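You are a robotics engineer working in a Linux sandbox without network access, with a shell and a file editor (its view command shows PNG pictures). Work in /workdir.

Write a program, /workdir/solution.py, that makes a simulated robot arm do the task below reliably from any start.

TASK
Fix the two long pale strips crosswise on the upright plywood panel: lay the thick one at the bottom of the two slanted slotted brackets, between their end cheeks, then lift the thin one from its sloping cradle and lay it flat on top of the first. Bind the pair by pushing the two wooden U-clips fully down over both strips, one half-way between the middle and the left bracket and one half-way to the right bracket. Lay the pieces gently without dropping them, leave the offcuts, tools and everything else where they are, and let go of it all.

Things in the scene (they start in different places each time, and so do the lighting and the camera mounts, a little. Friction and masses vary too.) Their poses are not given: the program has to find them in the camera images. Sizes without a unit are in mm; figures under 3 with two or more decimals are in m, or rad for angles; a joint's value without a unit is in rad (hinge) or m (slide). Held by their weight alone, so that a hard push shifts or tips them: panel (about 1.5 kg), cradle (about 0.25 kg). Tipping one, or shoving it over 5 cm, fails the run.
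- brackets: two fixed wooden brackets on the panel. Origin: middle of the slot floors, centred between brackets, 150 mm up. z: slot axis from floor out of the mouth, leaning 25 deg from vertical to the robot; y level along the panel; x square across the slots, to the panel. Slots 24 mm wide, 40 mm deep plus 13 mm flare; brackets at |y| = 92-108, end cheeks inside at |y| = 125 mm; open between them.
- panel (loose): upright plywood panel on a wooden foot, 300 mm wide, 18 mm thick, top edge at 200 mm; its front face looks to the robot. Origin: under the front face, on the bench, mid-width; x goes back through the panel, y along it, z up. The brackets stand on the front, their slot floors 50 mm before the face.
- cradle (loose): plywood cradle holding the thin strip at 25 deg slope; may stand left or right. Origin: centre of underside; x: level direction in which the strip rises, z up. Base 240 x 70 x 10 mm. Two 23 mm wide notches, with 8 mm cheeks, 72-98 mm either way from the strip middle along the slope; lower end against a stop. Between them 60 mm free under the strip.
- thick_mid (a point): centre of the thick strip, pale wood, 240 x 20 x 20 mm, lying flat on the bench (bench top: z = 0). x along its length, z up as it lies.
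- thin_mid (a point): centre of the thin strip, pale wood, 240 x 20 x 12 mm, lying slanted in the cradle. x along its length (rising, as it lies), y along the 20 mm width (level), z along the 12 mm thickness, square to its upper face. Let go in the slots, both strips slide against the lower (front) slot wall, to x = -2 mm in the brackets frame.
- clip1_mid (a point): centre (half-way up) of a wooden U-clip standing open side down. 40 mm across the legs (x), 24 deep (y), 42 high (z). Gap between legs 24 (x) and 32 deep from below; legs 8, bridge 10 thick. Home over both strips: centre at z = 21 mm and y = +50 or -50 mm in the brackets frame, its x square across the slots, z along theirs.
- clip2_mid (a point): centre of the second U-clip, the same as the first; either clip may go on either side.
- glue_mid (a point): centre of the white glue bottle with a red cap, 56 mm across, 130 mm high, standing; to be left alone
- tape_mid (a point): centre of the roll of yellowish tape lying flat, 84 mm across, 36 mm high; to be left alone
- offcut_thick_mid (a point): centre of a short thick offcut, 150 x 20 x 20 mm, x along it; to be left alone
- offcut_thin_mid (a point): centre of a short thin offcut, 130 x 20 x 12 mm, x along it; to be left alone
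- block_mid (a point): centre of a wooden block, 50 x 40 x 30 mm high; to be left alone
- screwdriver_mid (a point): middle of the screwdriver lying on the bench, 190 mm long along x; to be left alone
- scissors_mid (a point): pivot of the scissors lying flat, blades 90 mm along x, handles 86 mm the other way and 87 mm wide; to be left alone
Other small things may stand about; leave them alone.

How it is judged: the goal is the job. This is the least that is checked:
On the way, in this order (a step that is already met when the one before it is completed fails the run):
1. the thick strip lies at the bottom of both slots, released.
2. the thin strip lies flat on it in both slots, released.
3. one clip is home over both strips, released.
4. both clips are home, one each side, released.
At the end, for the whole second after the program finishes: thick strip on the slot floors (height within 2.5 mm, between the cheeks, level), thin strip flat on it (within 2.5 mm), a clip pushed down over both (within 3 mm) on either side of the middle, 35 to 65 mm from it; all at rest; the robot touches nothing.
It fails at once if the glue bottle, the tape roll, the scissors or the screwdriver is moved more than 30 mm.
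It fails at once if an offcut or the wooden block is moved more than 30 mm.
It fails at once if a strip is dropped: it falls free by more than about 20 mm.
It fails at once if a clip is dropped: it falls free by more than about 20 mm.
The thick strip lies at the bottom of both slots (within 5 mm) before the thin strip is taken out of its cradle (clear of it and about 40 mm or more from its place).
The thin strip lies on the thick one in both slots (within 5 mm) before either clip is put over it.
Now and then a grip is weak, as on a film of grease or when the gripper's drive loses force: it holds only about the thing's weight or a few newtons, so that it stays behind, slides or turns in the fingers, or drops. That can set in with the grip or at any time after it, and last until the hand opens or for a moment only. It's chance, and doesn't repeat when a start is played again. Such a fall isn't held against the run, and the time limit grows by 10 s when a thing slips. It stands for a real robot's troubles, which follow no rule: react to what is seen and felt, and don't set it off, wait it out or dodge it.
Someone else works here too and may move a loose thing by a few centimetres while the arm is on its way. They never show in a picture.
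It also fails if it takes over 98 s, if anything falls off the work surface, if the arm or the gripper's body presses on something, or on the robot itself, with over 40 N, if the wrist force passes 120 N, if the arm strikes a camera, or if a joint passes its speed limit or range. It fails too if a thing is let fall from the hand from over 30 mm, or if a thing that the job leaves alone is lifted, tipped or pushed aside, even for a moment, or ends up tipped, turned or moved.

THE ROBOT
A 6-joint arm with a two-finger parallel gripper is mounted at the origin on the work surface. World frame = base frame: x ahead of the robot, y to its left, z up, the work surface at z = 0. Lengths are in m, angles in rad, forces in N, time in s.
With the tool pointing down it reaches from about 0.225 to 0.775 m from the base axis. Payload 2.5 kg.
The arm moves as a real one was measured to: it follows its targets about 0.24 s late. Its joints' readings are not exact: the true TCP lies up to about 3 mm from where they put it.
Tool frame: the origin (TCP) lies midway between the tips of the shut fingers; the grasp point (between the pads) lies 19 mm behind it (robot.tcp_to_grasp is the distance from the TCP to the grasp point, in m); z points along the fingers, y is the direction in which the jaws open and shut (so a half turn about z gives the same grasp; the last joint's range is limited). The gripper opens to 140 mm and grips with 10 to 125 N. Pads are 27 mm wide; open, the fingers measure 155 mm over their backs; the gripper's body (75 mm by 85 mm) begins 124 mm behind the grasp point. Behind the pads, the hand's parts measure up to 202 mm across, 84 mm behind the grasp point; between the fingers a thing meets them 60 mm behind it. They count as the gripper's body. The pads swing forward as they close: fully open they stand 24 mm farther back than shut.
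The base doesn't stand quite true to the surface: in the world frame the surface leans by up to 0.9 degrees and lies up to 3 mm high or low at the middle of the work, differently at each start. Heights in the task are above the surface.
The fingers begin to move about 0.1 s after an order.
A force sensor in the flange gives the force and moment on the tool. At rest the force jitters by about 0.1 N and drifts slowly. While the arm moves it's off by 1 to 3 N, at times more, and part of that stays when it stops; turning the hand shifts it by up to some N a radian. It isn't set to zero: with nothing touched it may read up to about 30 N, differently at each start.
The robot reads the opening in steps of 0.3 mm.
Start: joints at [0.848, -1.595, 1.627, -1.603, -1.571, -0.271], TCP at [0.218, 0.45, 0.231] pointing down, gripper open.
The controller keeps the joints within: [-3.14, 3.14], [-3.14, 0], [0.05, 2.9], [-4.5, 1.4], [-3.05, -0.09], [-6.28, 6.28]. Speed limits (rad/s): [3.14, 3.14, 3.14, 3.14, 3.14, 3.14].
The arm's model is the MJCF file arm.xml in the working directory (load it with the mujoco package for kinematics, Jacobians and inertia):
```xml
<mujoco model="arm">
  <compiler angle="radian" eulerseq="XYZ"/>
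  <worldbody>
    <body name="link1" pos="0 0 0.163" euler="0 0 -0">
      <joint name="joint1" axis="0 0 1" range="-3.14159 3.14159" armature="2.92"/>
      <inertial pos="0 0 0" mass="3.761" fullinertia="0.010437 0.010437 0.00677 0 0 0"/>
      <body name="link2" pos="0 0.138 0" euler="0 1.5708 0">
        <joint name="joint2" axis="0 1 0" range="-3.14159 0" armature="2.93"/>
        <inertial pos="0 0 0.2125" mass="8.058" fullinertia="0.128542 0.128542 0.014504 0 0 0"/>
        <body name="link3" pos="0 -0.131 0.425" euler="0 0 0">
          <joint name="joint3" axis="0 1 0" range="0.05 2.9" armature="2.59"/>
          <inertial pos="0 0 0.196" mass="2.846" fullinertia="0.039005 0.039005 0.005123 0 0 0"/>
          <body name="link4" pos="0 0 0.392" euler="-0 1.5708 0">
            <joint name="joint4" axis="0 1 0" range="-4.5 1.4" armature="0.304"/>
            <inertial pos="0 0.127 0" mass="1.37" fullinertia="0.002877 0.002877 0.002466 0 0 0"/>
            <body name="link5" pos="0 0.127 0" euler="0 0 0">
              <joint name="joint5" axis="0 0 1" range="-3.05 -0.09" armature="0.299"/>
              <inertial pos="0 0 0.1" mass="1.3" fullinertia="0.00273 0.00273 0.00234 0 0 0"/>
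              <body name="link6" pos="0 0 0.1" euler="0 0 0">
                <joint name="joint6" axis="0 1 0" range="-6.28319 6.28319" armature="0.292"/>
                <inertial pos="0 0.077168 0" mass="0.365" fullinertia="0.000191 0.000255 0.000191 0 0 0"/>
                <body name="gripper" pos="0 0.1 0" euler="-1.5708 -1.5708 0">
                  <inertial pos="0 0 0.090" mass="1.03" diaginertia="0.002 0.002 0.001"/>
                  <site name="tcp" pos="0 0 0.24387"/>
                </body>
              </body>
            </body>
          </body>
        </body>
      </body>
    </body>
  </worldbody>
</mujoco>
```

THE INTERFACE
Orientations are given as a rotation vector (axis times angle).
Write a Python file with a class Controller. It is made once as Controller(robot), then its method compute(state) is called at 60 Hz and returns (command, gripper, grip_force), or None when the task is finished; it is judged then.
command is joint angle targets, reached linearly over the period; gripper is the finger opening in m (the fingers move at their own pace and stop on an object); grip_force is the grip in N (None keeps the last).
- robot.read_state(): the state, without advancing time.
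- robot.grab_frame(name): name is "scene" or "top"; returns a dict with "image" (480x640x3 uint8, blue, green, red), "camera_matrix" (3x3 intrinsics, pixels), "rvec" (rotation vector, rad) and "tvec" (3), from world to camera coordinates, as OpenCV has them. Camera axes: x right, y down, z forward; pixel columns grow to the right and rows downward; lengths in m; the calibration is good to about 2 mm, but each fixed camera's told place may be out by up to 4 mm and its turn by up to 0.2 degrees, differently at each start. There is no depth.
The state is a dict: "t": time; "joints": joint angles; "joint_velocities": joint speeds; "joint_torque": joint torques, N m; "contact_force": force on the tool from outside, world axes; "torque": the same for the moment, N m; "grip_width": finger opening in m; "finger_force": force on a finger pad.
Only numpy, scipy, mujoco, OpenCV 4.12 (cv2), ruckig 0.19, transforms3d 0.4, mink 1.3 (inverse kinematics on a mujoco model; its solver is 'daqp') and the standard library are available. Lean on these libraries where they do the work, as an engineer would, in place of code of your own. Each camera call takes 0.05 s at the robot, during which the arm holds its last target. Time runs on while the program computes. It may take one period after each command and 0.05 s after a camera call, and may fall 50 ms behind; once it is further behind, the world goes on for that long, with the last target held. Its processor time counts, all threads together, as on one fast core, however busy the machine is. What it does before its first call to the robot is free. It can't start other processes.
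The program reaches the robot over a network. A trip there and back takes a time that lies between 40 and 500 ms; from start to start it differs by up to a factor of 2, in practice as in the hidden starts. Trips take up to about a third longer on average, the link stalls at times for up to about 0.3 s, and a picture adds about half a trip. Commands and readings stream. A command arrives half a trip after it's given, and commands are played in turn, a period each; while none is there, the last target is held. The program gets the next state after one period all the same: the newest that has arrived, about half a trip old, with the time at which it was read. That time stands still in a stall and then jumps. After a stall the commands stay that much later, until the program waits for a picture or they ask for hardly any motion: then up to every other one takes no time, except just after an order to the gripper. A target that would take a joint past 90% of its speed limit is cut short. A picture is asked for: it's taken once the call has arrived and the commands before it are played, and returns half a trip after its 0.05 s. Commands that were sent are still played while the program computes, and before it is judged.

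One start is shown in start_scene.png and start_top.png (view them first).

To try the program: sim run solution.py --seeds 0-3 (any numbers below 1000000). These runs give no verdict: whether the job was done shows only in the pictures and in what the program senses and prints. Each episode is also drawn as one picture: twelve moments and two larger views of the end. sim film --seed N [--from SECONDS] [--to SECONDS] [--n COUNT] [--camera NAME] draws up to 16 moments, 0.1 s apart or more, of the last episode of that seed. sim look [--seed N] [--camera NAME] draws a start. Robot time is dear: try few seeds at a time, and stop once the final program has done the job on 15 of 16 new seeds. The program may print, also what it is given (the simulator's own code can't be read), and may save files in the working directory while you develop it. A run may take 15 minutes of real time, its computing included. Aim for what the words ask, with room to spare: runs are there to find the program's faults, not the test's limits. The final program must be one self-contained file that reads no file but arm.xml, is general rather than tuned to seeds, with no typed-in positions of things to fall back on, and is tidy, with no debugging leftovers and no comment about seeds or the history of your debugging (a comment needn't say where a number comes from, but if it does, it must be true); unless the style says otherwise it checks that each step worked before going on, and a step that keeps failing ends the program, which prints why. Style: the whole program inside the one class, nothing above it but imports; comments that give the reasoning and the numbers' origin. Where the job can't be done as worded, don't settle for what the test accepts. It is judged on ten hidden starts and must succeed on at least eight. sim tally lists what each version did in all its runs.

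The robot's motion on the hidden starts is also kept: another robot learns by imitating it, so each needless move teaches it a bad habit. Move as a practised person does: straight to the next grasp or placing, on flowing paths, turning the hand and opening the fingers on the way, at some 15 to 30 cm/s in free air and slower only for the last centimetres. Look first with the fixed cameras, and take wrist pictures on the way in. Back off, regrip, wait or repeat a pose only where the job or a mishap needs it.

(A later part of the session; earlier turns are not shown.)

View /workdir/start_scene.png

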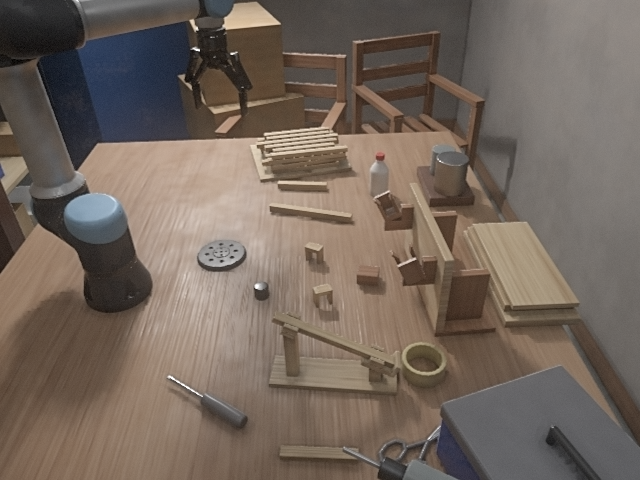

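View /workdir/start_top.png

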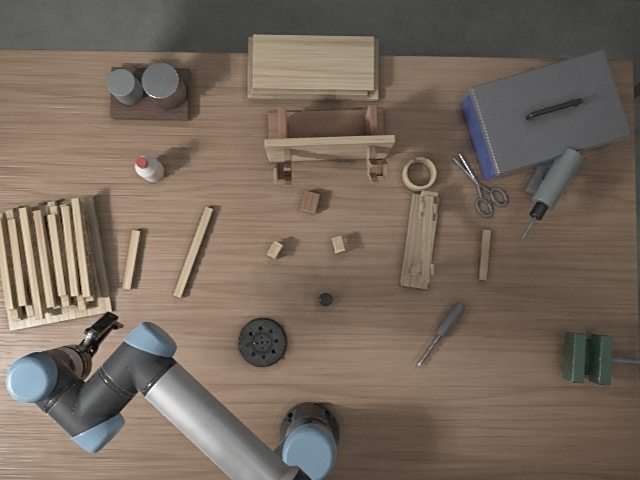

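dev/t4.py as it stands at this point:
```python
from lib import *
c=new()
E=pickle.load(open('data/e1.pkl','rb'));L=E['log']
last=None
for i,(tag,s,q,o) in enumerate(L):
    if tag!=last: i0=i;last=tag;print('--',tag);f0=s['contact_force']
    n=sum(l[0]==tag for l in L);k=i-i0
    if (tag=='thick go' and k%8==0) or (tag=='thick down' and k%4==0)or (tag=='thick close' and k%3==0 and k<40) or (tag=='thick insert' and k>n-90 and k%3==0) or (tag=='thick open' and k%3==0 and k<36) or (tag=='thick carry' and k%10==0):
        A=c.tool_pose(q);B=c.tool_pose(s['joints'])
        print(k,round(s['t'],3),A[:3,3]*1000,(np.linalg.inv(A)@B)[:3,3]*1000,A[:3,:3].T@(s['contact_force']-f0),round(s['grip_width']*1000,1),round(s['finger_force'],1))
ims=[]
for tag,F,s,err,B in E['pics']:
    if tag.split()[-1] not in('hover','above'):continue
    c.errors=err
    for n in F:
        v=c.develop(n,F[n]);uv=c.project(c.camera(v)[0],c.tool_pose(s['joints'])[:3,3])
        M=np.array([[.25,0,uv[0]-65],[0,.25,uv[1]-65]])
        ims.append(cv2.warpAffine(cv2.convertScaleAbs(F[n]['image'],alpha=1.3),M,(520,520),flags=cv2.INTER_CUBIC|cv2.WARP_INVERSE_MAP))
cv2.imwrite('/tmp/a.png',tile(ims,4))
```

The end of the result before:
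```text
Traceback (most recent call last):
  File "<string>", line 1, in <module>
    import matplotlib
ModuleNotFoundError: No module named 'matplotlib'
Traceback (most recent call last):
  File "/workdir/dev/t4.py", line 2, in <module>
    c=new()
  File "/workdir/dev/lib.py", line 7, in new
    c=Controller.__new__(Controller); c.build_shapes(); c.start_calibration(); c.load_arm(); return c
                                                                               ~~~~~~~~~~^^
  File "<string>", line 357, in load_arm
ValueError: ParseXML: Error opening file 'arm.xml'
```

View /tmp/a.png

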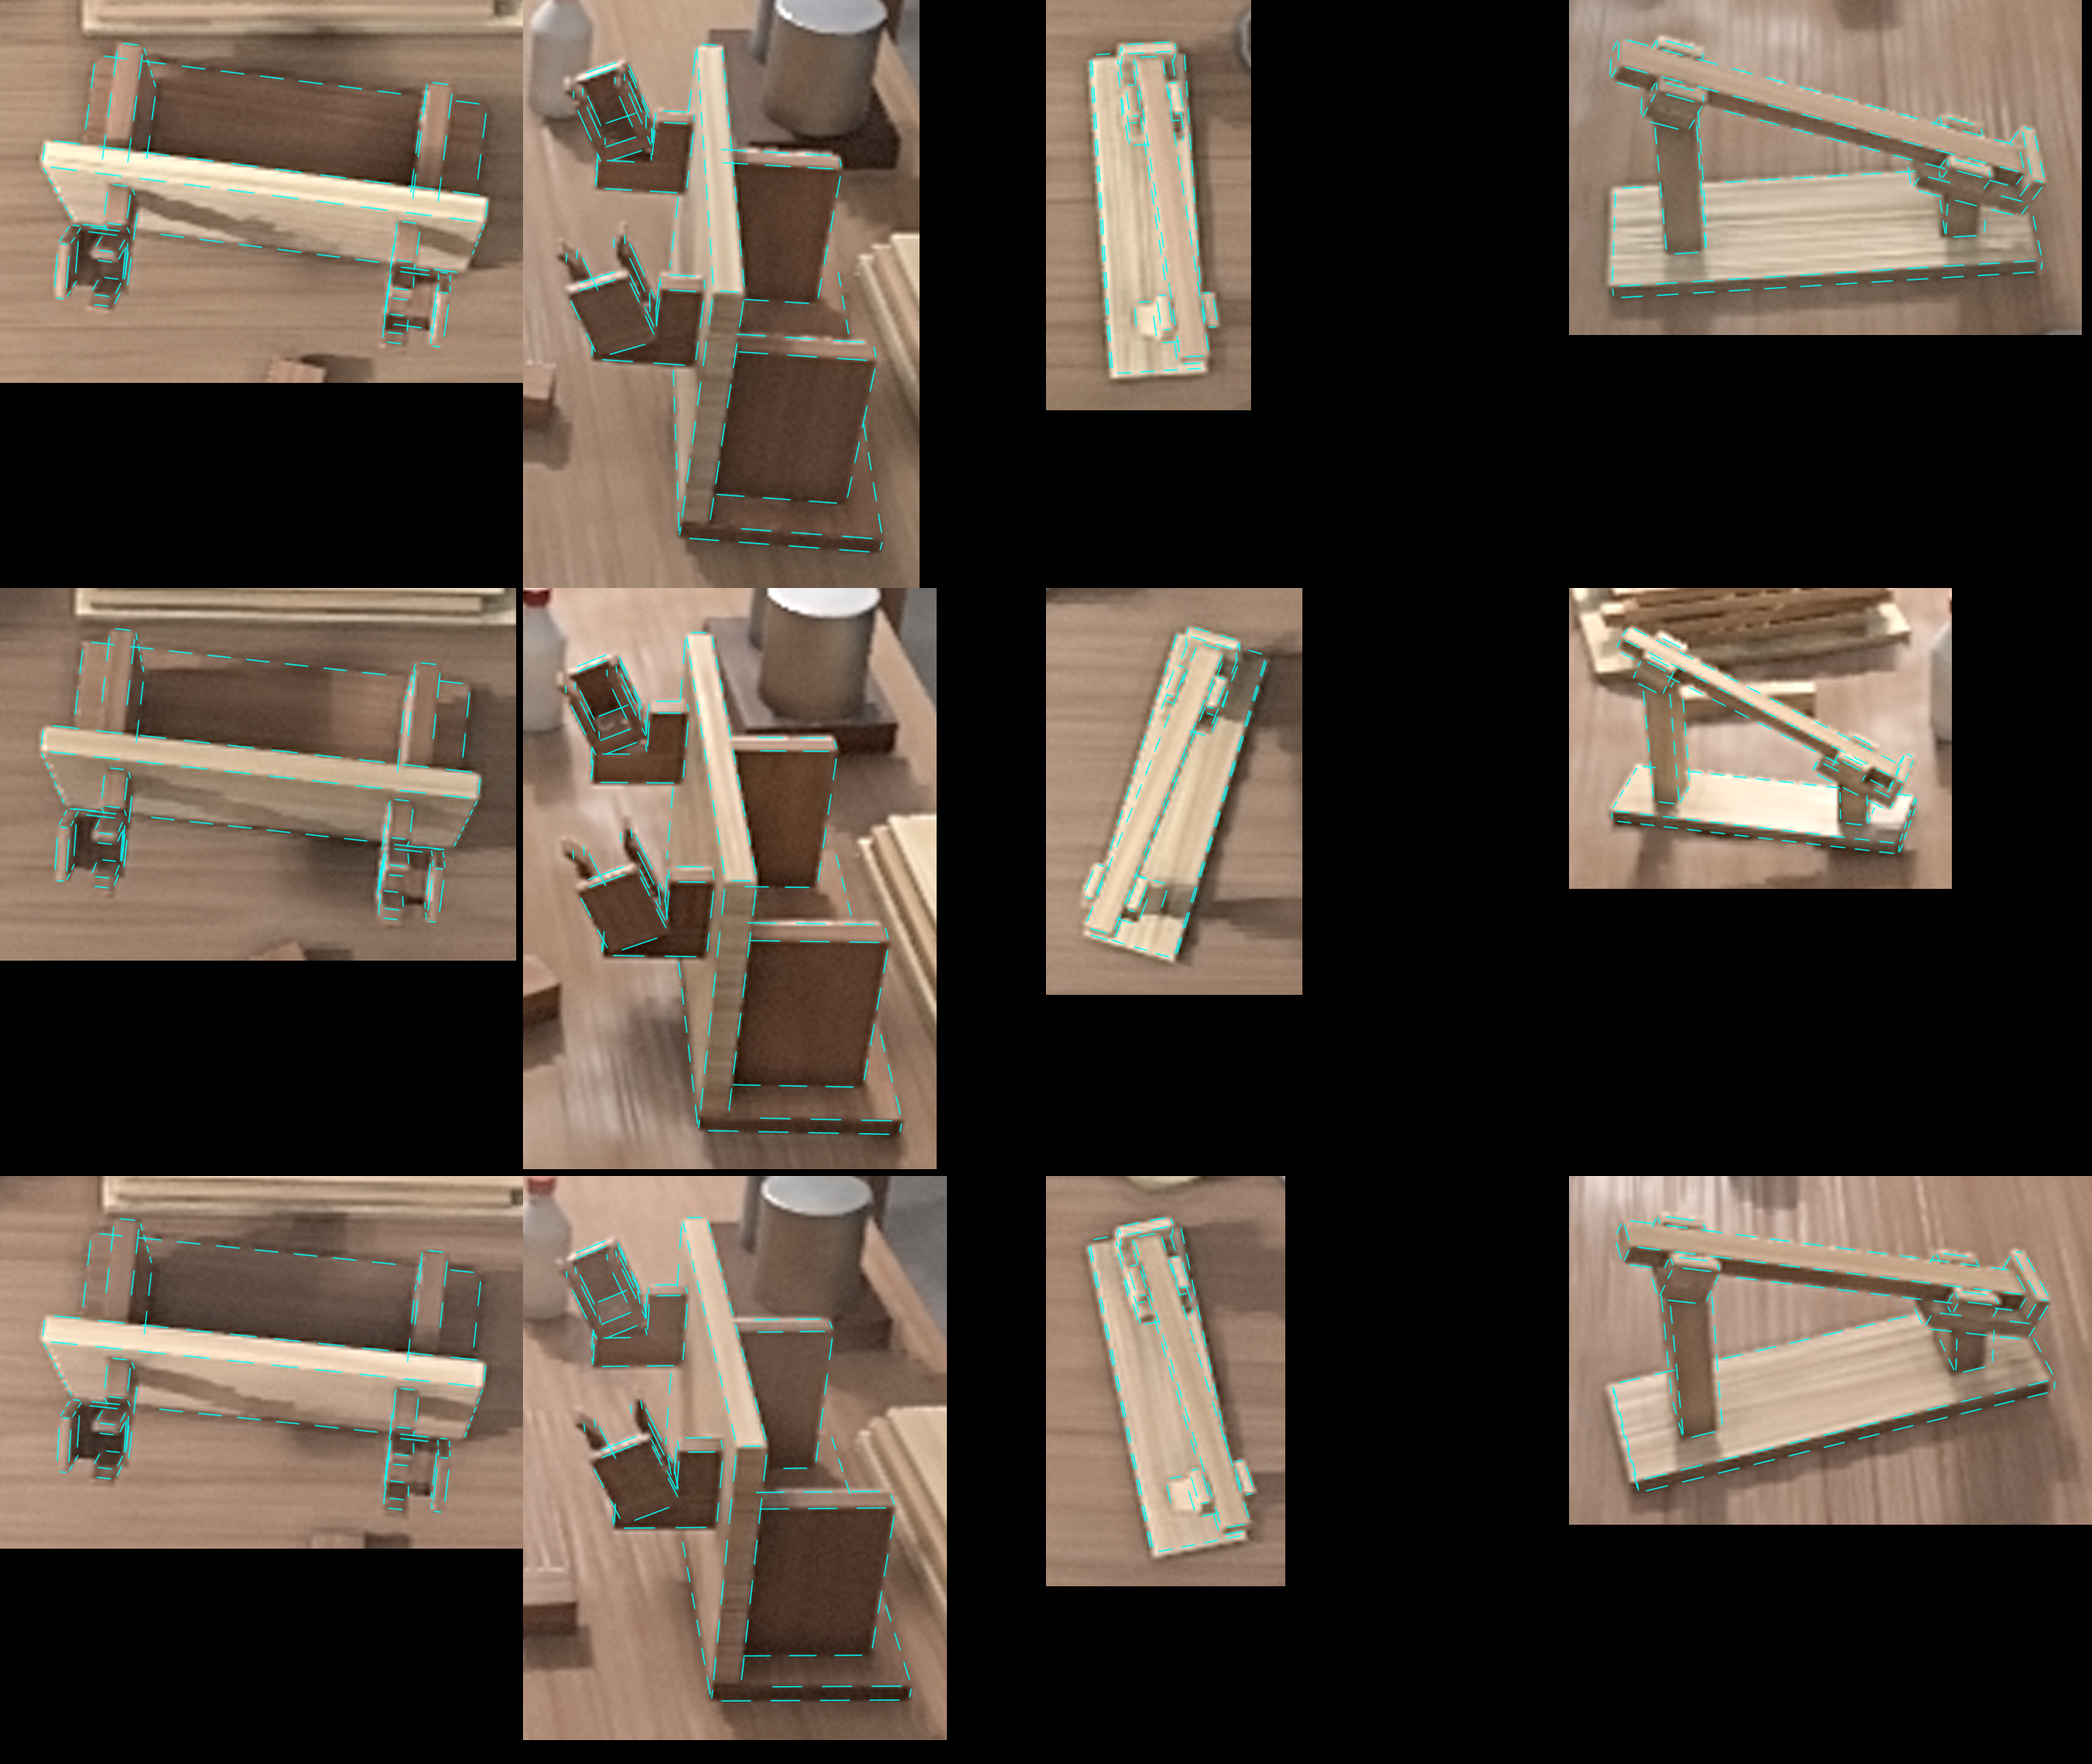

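```bash
cd /workdir/dev; ln -s ../arm.xml arm.xml; python t4.py
```

View /tmp/a.png

```text
-- thick go
0 0.0 [218.28 449.84 231.19] [ 0. -0. -0.] [0. 0. 0.] 139.9 0.0
8 1.058 [219.1  447.17 230.88] [ 2.05 -1.89 -0.31] [-0.15 -0.12  0.07] 139.9 0.0
16 1.192 [223.37 433.32 229.3 ] [ 12.54 -11.66  -1.88] [-0.37 -0.02 -0.12] 119.8 0.0
24 1.317 [231.72 406.19 226.21] [ 31.53 -29.4   -4.66] [-0.24 -0.77  0.13] 88.5 0.0
32 1.458 [242.44 371.36 222.23] [ 50.13 -46.54  -7.49] [ 1.45 -0.14  1.27] 53.0 0.0
40 1.583 [253.35 335.89 218.19] [ 62.64 -57.65  -9.53] [ 1.5  -1.36 -0.09] 50.1 0.0
48 1.725 [264.27 300.42 214.14] [ 65.63 -61.06 -10.33] [-0.51  0.41  1.17] 50.1 0.0
56 1.858 [275.19 264.95 210.09] [ 65.24 -64.58 -10.7 ] [-0.1   0.18  0.65] 50.1 0.0
64 1.983 [286.11 229.48 206.04] [ 63.74 -70.17 -11.01] [ 0.11 -1.51  0.59] 50.1 0.0
72 2.125 [297.03 194.01 202.  ] [ 57.41 -72.84 -10.65] [ 0.21 -0.7   0.34] 50.1 0.0
80 2.258 [307.95 158.54 197.95] [ 51.14 -77.56 -10.46] [-0.31 -0.1  -0.19] 50.1 0.0
88 2.392 [318.86 123.07 193.9 ] [ 43.62 -82.2  -10.25] [-0.89 -1.21  0.03] 50.1 0.0
96 2.525 [329.78  87.6  189.85] [ 35.09 -86.4  -10.02] [-1.13  0.3  -0.8 ] 50.1 0.0
104 2.65 [340.7   52.15 185.58] [ 26.4  -92.06 -10.29] [-0.36 -0.4   0.89] 50.1 0.0
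112 2.792 [351.59  16.77 180.76] [ 16.17 -92.22 -10.66] [-0.99  0.37  2.67] 50.1 0.0
120 2.925 [362.47 -18.52 175.29] [  6.55 -93.47 -11.79] [-1.36 -1.34  0.52] 50.1 0.0
128 3.05 [373.32 -53.69 169.06] [ -2.77 -95.95 -13.63] [-1.52  2.31 -0.52] 50.1 0.0
136 3.183 [384.13 -88.69 161.88] [-11.27 -95.14 -15.7 ] [-1.08  1.67 -0.55] 50.1 0.0
144 3.317 [ 394.88 -123.45  153.5 ] [-18.48 -93.61 -18.32] [-0.72  2.38 -0.15] 50.1 0.0
152 3.45 [ 405.52 -157.82  143.54] [-24.04 -91.65 -21.71] [-2.15 -0.08 -0.48] 50.1 0.0
160 3.583 [ 415.98 -191.52  131.39] [-27.59 -89.39 -26.26] [-1.27  1.39 -0.94] 50.1 0.0
168 3.708 [ 426.09 -223.93  115.93] [-29.47 -88.85 -33.3 ] [-2.14  2.17 -0.55] 50.1 0.0
176 3.85 [ 435.28 -253.17   95.1 ] [-27.3  -81.98 -42.63] [-2.87  1.35 -2.58] 50.1 0.0
184 3.983 [ 441.12 -271.36   70.48] [-22.28 -67.39 -53.56] [-0.86  0.01 -0.09] 50.1 0.0
192 4.125 [ 442.65 -275.74   53.23] [-12.79 -39.97 -51.57] [-3.33  2.63 -0.76] 50.1 0.0
200 4.258 [ 442.75 -275.91   48.34] [ -5.58 -18.25 -34.78] [-0.21  2.38 -0.06] 50.1 0.0
208 4.383 [ 442.75 -275.91   48.25] [ -2.25  -7.43 -17.38] [-2.72  2.16  0.48] 50.1 0.0
216 4.525 [ 442.75 -275.91   48.25] [-0.8  -2.5  -6.27] [-3.02  1.55 -0.41] 50.1 0.0
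224 4.65 [ 442.75 -275.91   48.25] [-0.32 -0.93 -2.36] [-1.85  2.03 -0.3 ] 50.1 0.0
232 4.783 [ 442.75 -275.91   48.25] [-0.11 -0.32 -0.8 ] [-1.8   1.49 -0.12] 50.1 0.0
-- thick down
0 4.917 [ 442.75 -275.91   48.25] [-0.04 -0.11 -0.27] [0. 0. 0.] 50.1 0.0
4 5.317 [ 442.76 -275.9    47.77] [ 0.01  0.   -0.5 ] [ 0.15 -0.27  0.07] 50.1 0.0
8 5.375 [ 442.77 -275.87   45.46] [ 0.  -0.  -2.8] [-0.06 -0.41 -0.09] 50.1 0.0
12 5.45 [ 442.8  -275.82   41.  ] [ 0.01  0.   -7.25] [ 0.13  0.05 -0.12] 50.1 0.0
16 5.517 [ 442.84 -275.75   35.71] [  0.02   0.02 -12.42] [-0.44 -0.15 -0.62] 50.1 0.0
20 5.583 [ 442.88 -275.69   30.37] [  0.06   0.05 -17.08] [-1.01 -0.69 -0.97] 50.1 0.0
24 5.642 [ 442.92 -275.62   25.04] [  0.1    0.06 -20.97] [-0.3  -0.65 -0.64] 50.1 0.0
28 5.717 [ 442.95 -275.56   19.71] [  0.08   0.02 -23.08] [ 0.01  0.39 -0.83] 50.1 0.0
32 5.783 [ 442.99 -275.49   14.38] [  0.11   0.08 -24.67] [-0.53 -0.27 -1.15] 50.1 0.0
36 5.85 [ 443.03 -275.43    9.18] [  0.1    0.09 -25.42] [-0.79  0.71 -0.37] 50.1 0.0
40 5.917 [ 443.06 -275.38    5.18] [  0.11   0.09 -24.68] [-0.94  0.56 -0.41] 50.1 0.0
44 5.975 [ 443.07 -275.36    3.49] [  0.1    0.09 -22.01] [-0.84 -0.48 -0.02] 50.1 0.0
48 6.042 [ 443.07 -275.35    3.25] [  0.11   0.1  -17.17] [-0.77 -0.86 -0.36] 50.1 0.0
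52 6.108 [ 443.07 -275.35    3.25] [  0.08   0.07 -12.26] [-0.47 -0.11  0.16] 50.1 0.0
56 6.183 [ 443.07 -275.35    3.25] [ 0.03  0.03 -7.7 ] [-0.67 -0.68  0.26] 50.1 0.0
60 6.25 [ 443.07 -275.35    3.25] [ 0.01  0.03 -4.79] [-0.15  0.72  0.26] 50.1 0.0
64 6.317 [ 443.07 -275.35    3.25] [-0.03 -0.03 -2.86] [-0.13  0.49  0.27] 50.1 0.0
68 6.383 [ 443.07 -275.35    3.25] [-0.03 -0.02 -1.7 ] [-0.48  0.17  0.36] 50.1 0.0
72 6.442 [ 443.07 -275.35    3.25] [-0.02 -0.01 -1.07] [-0.39 -0.11 -0.16] 50.1 0.0
-- thick close
0 6.458 [ 443.07 -275.35    3.25] [-0.01 -0.01 -0.94] [0. 0. 0.] 50.1 0.0
3 6.508 [ 443.07 -275.35    3.25] [-0.02 -0.01 -0.62] [-0.09  0.14 -0.02] 50.1 0.0
6 6.567 [ 443.07 -275.35    3.25] [-0.01 -0.01 -0.39] [ 0.02 -0.02  0.23] 50.1 0.0
9 6.617 [ 443.07 -275.35    3.25] [-0.01 -0.01 -0.26] [-0.14  0.32  0.16] 50.1 0.0
12 6.667 [ 443.07 -275.35    3.25] [-0.    0.01 -0.17] [-0.16  0.26  0.23] 47.8 0.0
15 6.708 [ 443.07 -275.35    3.25] [ 0.02  0.07 -0.16] [ 0.95 -0.21 -0.23] 38.1 0.0
18 6.767 [ 443.07 -275.35    3.25] [ 0.01  0.04 -0.1 ] [0.49 0.42 0.21] 23.6 0.2
21 6.817 [ 443.07 -275.35    3.25] [ 0.21  0.19 -0.32] [ 0.8  -0.78 -3.66] 18.4 30.0
24 6.858 [ 443.07 -275.35    3.25] [ 0.18  0.17 -0.27] [ 0.25 -0.28 -3.27] 18.4 29.8
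27 6.917 [ 443.07 -275.35    3.25] [ 0.18  0.18 -0.28] [ 0.46 -0.26 -3.53] 18.4 29.8
30 6.967 [ 443.07 -275.35    3.25] [ 0.18  0.17 -0.27] [ 0.22 -0.16 -3.41] 18.4 29.8
33 7.017 [ 443.07 -275.35    3.25] [ 0.19  0.18 -0.28] [ 0.24 -0.21 -3.8 ] 18.4 29.8
36 7.067 [ 443.07 -275.35    3.25] [ 0.19  0.18 -0.28] [ 0.28 -0.07 -3.58] 18.4 29.8
39 7.108 [ 443.07 -275.35    3.25] [ 0.19  0.18 -0.28] [ 0.18 -0.28 -3.72] 18.4 29.8
-- thick carry
0 7.467 [ 443.07 -275.35    3.26] [ 0.18  0.18 -0.27] [0. 0. 0.] 18.4 29.8
10 7.958 [ 443.04 -275.42    8.38] [0.19 0.18 4.85] [0.28 0.09 0.1 ] 18.4 29.8
20 8.125 [ 442.9  -275.66   33.26] [-0.15 -0.02 29.06] [ 0.51 -0.06  4.55] 18.4 29.4
30 8.292 [ 442.74 -275.92   76.52] [-0.34  0.18 62.73] [-0.33 -0.18  6.09] 18.4 29.4
40 8.45 [ 442.67 -276.06  123.18] [-0.69  0.35 85.92] [1.55 1.63 6.56] 18.4 29.4
50 8.625 [ 442.78 -275.81  169.84] [-2.71 -1.09 91.99] [0.24 0.66 6.62] 18.4 29.4
60 8.792 [ 449.37 -261.64  213.15] [-15.92   6.52  90.61] [0.32 1.04 3.73] 18.4 29.4
70 8.95 [ 464.5  -229.1   242.32] [-46.25  18.61  76.04] [-2.17 -0.25  5.34] 18.4 29.4
80 9.125 [ 483.   -189.32  257.91] [-73.77  17.01  47.32] [-1.27  1.88  5.15] 18.4 29.4
90 9.283 [ 502.41 -147.59  265.43] [-90.59   3.69  23.93] [-0.74  0.75  4.53] 18.4 29.4
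100 9.45 [ 522.11 -105.38  268.14] [-94.59 -11.75   5.12] [1.17 0.75 4.01] 18.4 29.4
110 9.617 [542.77 -63.56 267.7 ] [-92.94 -23.85  -8.12] [-0.15 -1.04  5.  ] 18.4 29.4
120 9.783 [565.09 -22.93 262.67] [-90.78 -29.46 -19.4 ] [ 1.11 -0.82  4.61] 18.4 29.4
130 9.958 [589.73  13.52 248.69] [-97.66 -32.17 -37.33] [-0.67  0.07  3.84] 18.4 29.4
140 10.125 [609.88  31.56 225.48] [-82.36 -26.7  -57.42] [0.54 0.19 4.17] 18.4 29.4
150 10.283 [616.9   33.22 212.77] [-48.82 -14.99 -56.34] [1.54 0.38 3.94] 18.4 29.4
160 10.458 [617.32  33.2  211.89] [-18.53  -5.09 -31.96] [2.76 0.31 3.81] 18.4 29.4
170 10.625 [617.32  33.2  211.89] [ -5.57  -1.61 -11.8 ] [2.67 0.3  5.47] 18.4 29.4
180 10.783 [617.32  33.2  211.89] [-1.6  -0.62 -3.5 ] [1.98 0.07 4.37] 18.4 29.4
190 10.958 [617.32  33.2  211.89] [-0.39 -0.25 -0.79] [1.41 0.34 4.47] 18.4 29.4
-- thick insert
210 14.858 [632.81  32.2  179.18] [-0.01  0.21 -4.26] [-0.29 -0.49 -3.64] 18.4 29.9
213 14.9 [633.06  32.18 178.64] [-0.02  0.21 -4.36] [-0.47 -0.12 -3.82] 18.4 29.9
216 14.95 [633.32  32.17 178.1 ] [-0.01  0.21 -4.36] [-0.67 -0.33 -3.69] 18.4 29.9
219 15.008 [633.58  32.15 177.55] [-0.02  0.21 -4.26] [-0.52 -0.25 -3.89] 18.4 29.9
222 15.058 [633.83  32.13 177.01] [-0.02  0.22 -4.26] [-0.51 -0.4  -3.95] 18.4 29.9
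225 15.108 [634.09  32.12 176.47] [-0.03  0.22 -4.26] [-0.06 -1.   -4.06] 18.4 29.9
228 15.158 [634.35  32.1  175.93] [-0.03  0.21 -4.25] [-0.03 -0.69 -4.02] 18.4 29.9
231 15.208 [634.6   32.08 175.38] [-0.04  0.21 -4.25] [-0.14 -0.3  -3.48] 18.4 29.9
234 15.258 [634.86  32.07 174.84] [-0.03  0.2  -4.25] [-0.45 -0.69 -3.82] 18.4 29.9
237 15.308 [635.12  32.05 174.3 ] [-0.04  0.21 -4.25] [-0.52 -0.06 -3.86] 18.4 29.9
240 15.35 [635.37  32.03 173.76] [-0.04  0.22 -4.36] [-0.23 -0.57 -3.8 ] 18.4 29.9
243 15.408 [635.63  32.02 173.22] [-0.05  0.22 -4.26] [-0.54  0.38 -4.01] 18.4 29.9
246 15.458 [635.89  32.   172.67] [-0.04  0.21 -4.25] [-0.56 -0.09 -3.9 ] 18.4 29.9
249 15.508 [636.14  31.98 172.13] [-0.05  0.2  -4.25] [-0.06 -0.22 -4.43] 18.4 30.0
252 15.558 [636.4   31.97 171.59] [-0.04  0.2  -4.25] [-0.52 -0.51 -4.32] 18.4 30.0
255 15.608 [636.66  31.95 171.05] [-0.05  0.22 -4.26] [-0.5  -0.15 -4.13] 18.4 30.0
258 15.658 [636.91  31.93 170.51] [-0.04  0.21 -4.25] [-0.35 -0.18 -3.89] 18.4 30.0
261 15.708 [637.17  31.92 169.96] [-0.05  0.21 -4.24] [-0.71  0.09 -3.68] 18.4 30.0
264 15.758 [637.26  31.91 169.78] [-0.02  0.27 -3.92] [  0.28  -1.48 -10.95] 18.4 30.6
267 15.808 [637.26  31.91 169.78] [ 0.09  0.64 -3.65] [  0.89  -0.78 -12.88] 18.4 30.8
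270 15.858 [637.26  31.91 169.78] [ 0.13  1.   -3.35] [  0.92  -0.18 -16.24] 18.4 31.1
273 15.892 [637.26  31.91 169.78] [ 0.14  1.25 -3.15] [  1.02   0.52 -17.98] 18.4 31.3
276 15.958 [637.26  31.91 169.78] [ 0.14  1.72 -2.83] [  1.12   1.52 -20.98] 18.4 31.6
279 16.008 [637.26  31.91 169.78] [ 0.14  1.98 -2.65] [  0.56   1.53 -22.56] 18.4 31.7
282 16.05 [637.26  31.91 169.78] [ 0.14  2.14 -2.54] [  1.     1.69 -22.72] 18.4 31.7
285 16.1 [637.26  31.91 169.78] [ 0.13  2.25 -2.42] [  0.95   1.59 -24.27] 18.4 31.8
288 16.158 [637.26  31.91 169.78] [ 0.13  2.37 -2.35] [  0.92   1.64 -24.78] 18.4 31.9
291 16.208 [637.26  31.91 169.78] [ 0.13  2.44 -2.3 ] [  0.74   2.17 -24.81] 18.4 31.9
294 16.258 [637.26  31.91 169.78] [ 0.14  2.47 -2.28] [  0.8    1.97 -24.82] 18.4 32.0
297 16.308 [637.26  31.91 169.78] [ 0.14  2.51 -2.26] [  0.81   2.15 -25.51] 18.4 32.0
-- thick open
0 16.342 [637.26  31.91 169.78] [ 0.14  2.52 -2.26] [0. 0. 0.] 18.4 32.0
3 16.708 [637.26  31.91 169.78] [ 0.16  2.56 -2.22] [ 0.45  0.1  -0.21] 18.4 32.0
6 16.758 [637.26  31.91 169.78] [ 0.16  2.57 -2.23] [ 0.36 -0.06 -0.2 ] 18.4 32.0
9 16.792 [637.26  31.91 169.78] [ 0.16  2.56 -2.22] [ 0.39  0.2  -0.05] 18.4 32.0
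12 16.792 [637.26  31.91 169.78] [ 0.16  2.56 -2.22] [ 0.39  0.2  -0.05] 18.4 32.0
15 16.792 [637.26  31.91 169.78] [ 0.16  2.56 -2.22] [ 0.39  0.2  -0.05] 18.4 32.0
18 16.958 [637.26  31.91 169.78] [ 0.02  0.07 -0.17] [ 0.07 -1.82 24.71] 41.7 0.0
21 17.008 [637.26  31.91 169.78] [ 0.01  0.02 -0.06] [ 0.   -1.68 24.85] 42.0 0.0
24 17.058 [637.26  31.91 169.78] [-0.01 -0.   -0.01] [-0.27 -1.52 24.91] 42.0 0.0
27 17.108 [637.26  31.91 169.78] [ 0.01  0.02 -0.02] [-0.15 -1.85 24.93] 42.0 0.0
30 17.15 [637.26  31.91 169.78] [-0.01 -0.   -0.  ] [ 0.15 -1.78 24.79] 42.0 0.0
33 17.192 [637.26  31.91 169.78] [-0.    0.01  0.  ] [-0.2  -1.67 24.77] 42.0 0.0
-- thin go
-- thin down
-- thin close
-- thin carry
-- thin insert
-- thin open
-- clip go
-- clip down
-- clip close
-- clip carry
-- clip insert
-- clip open
```

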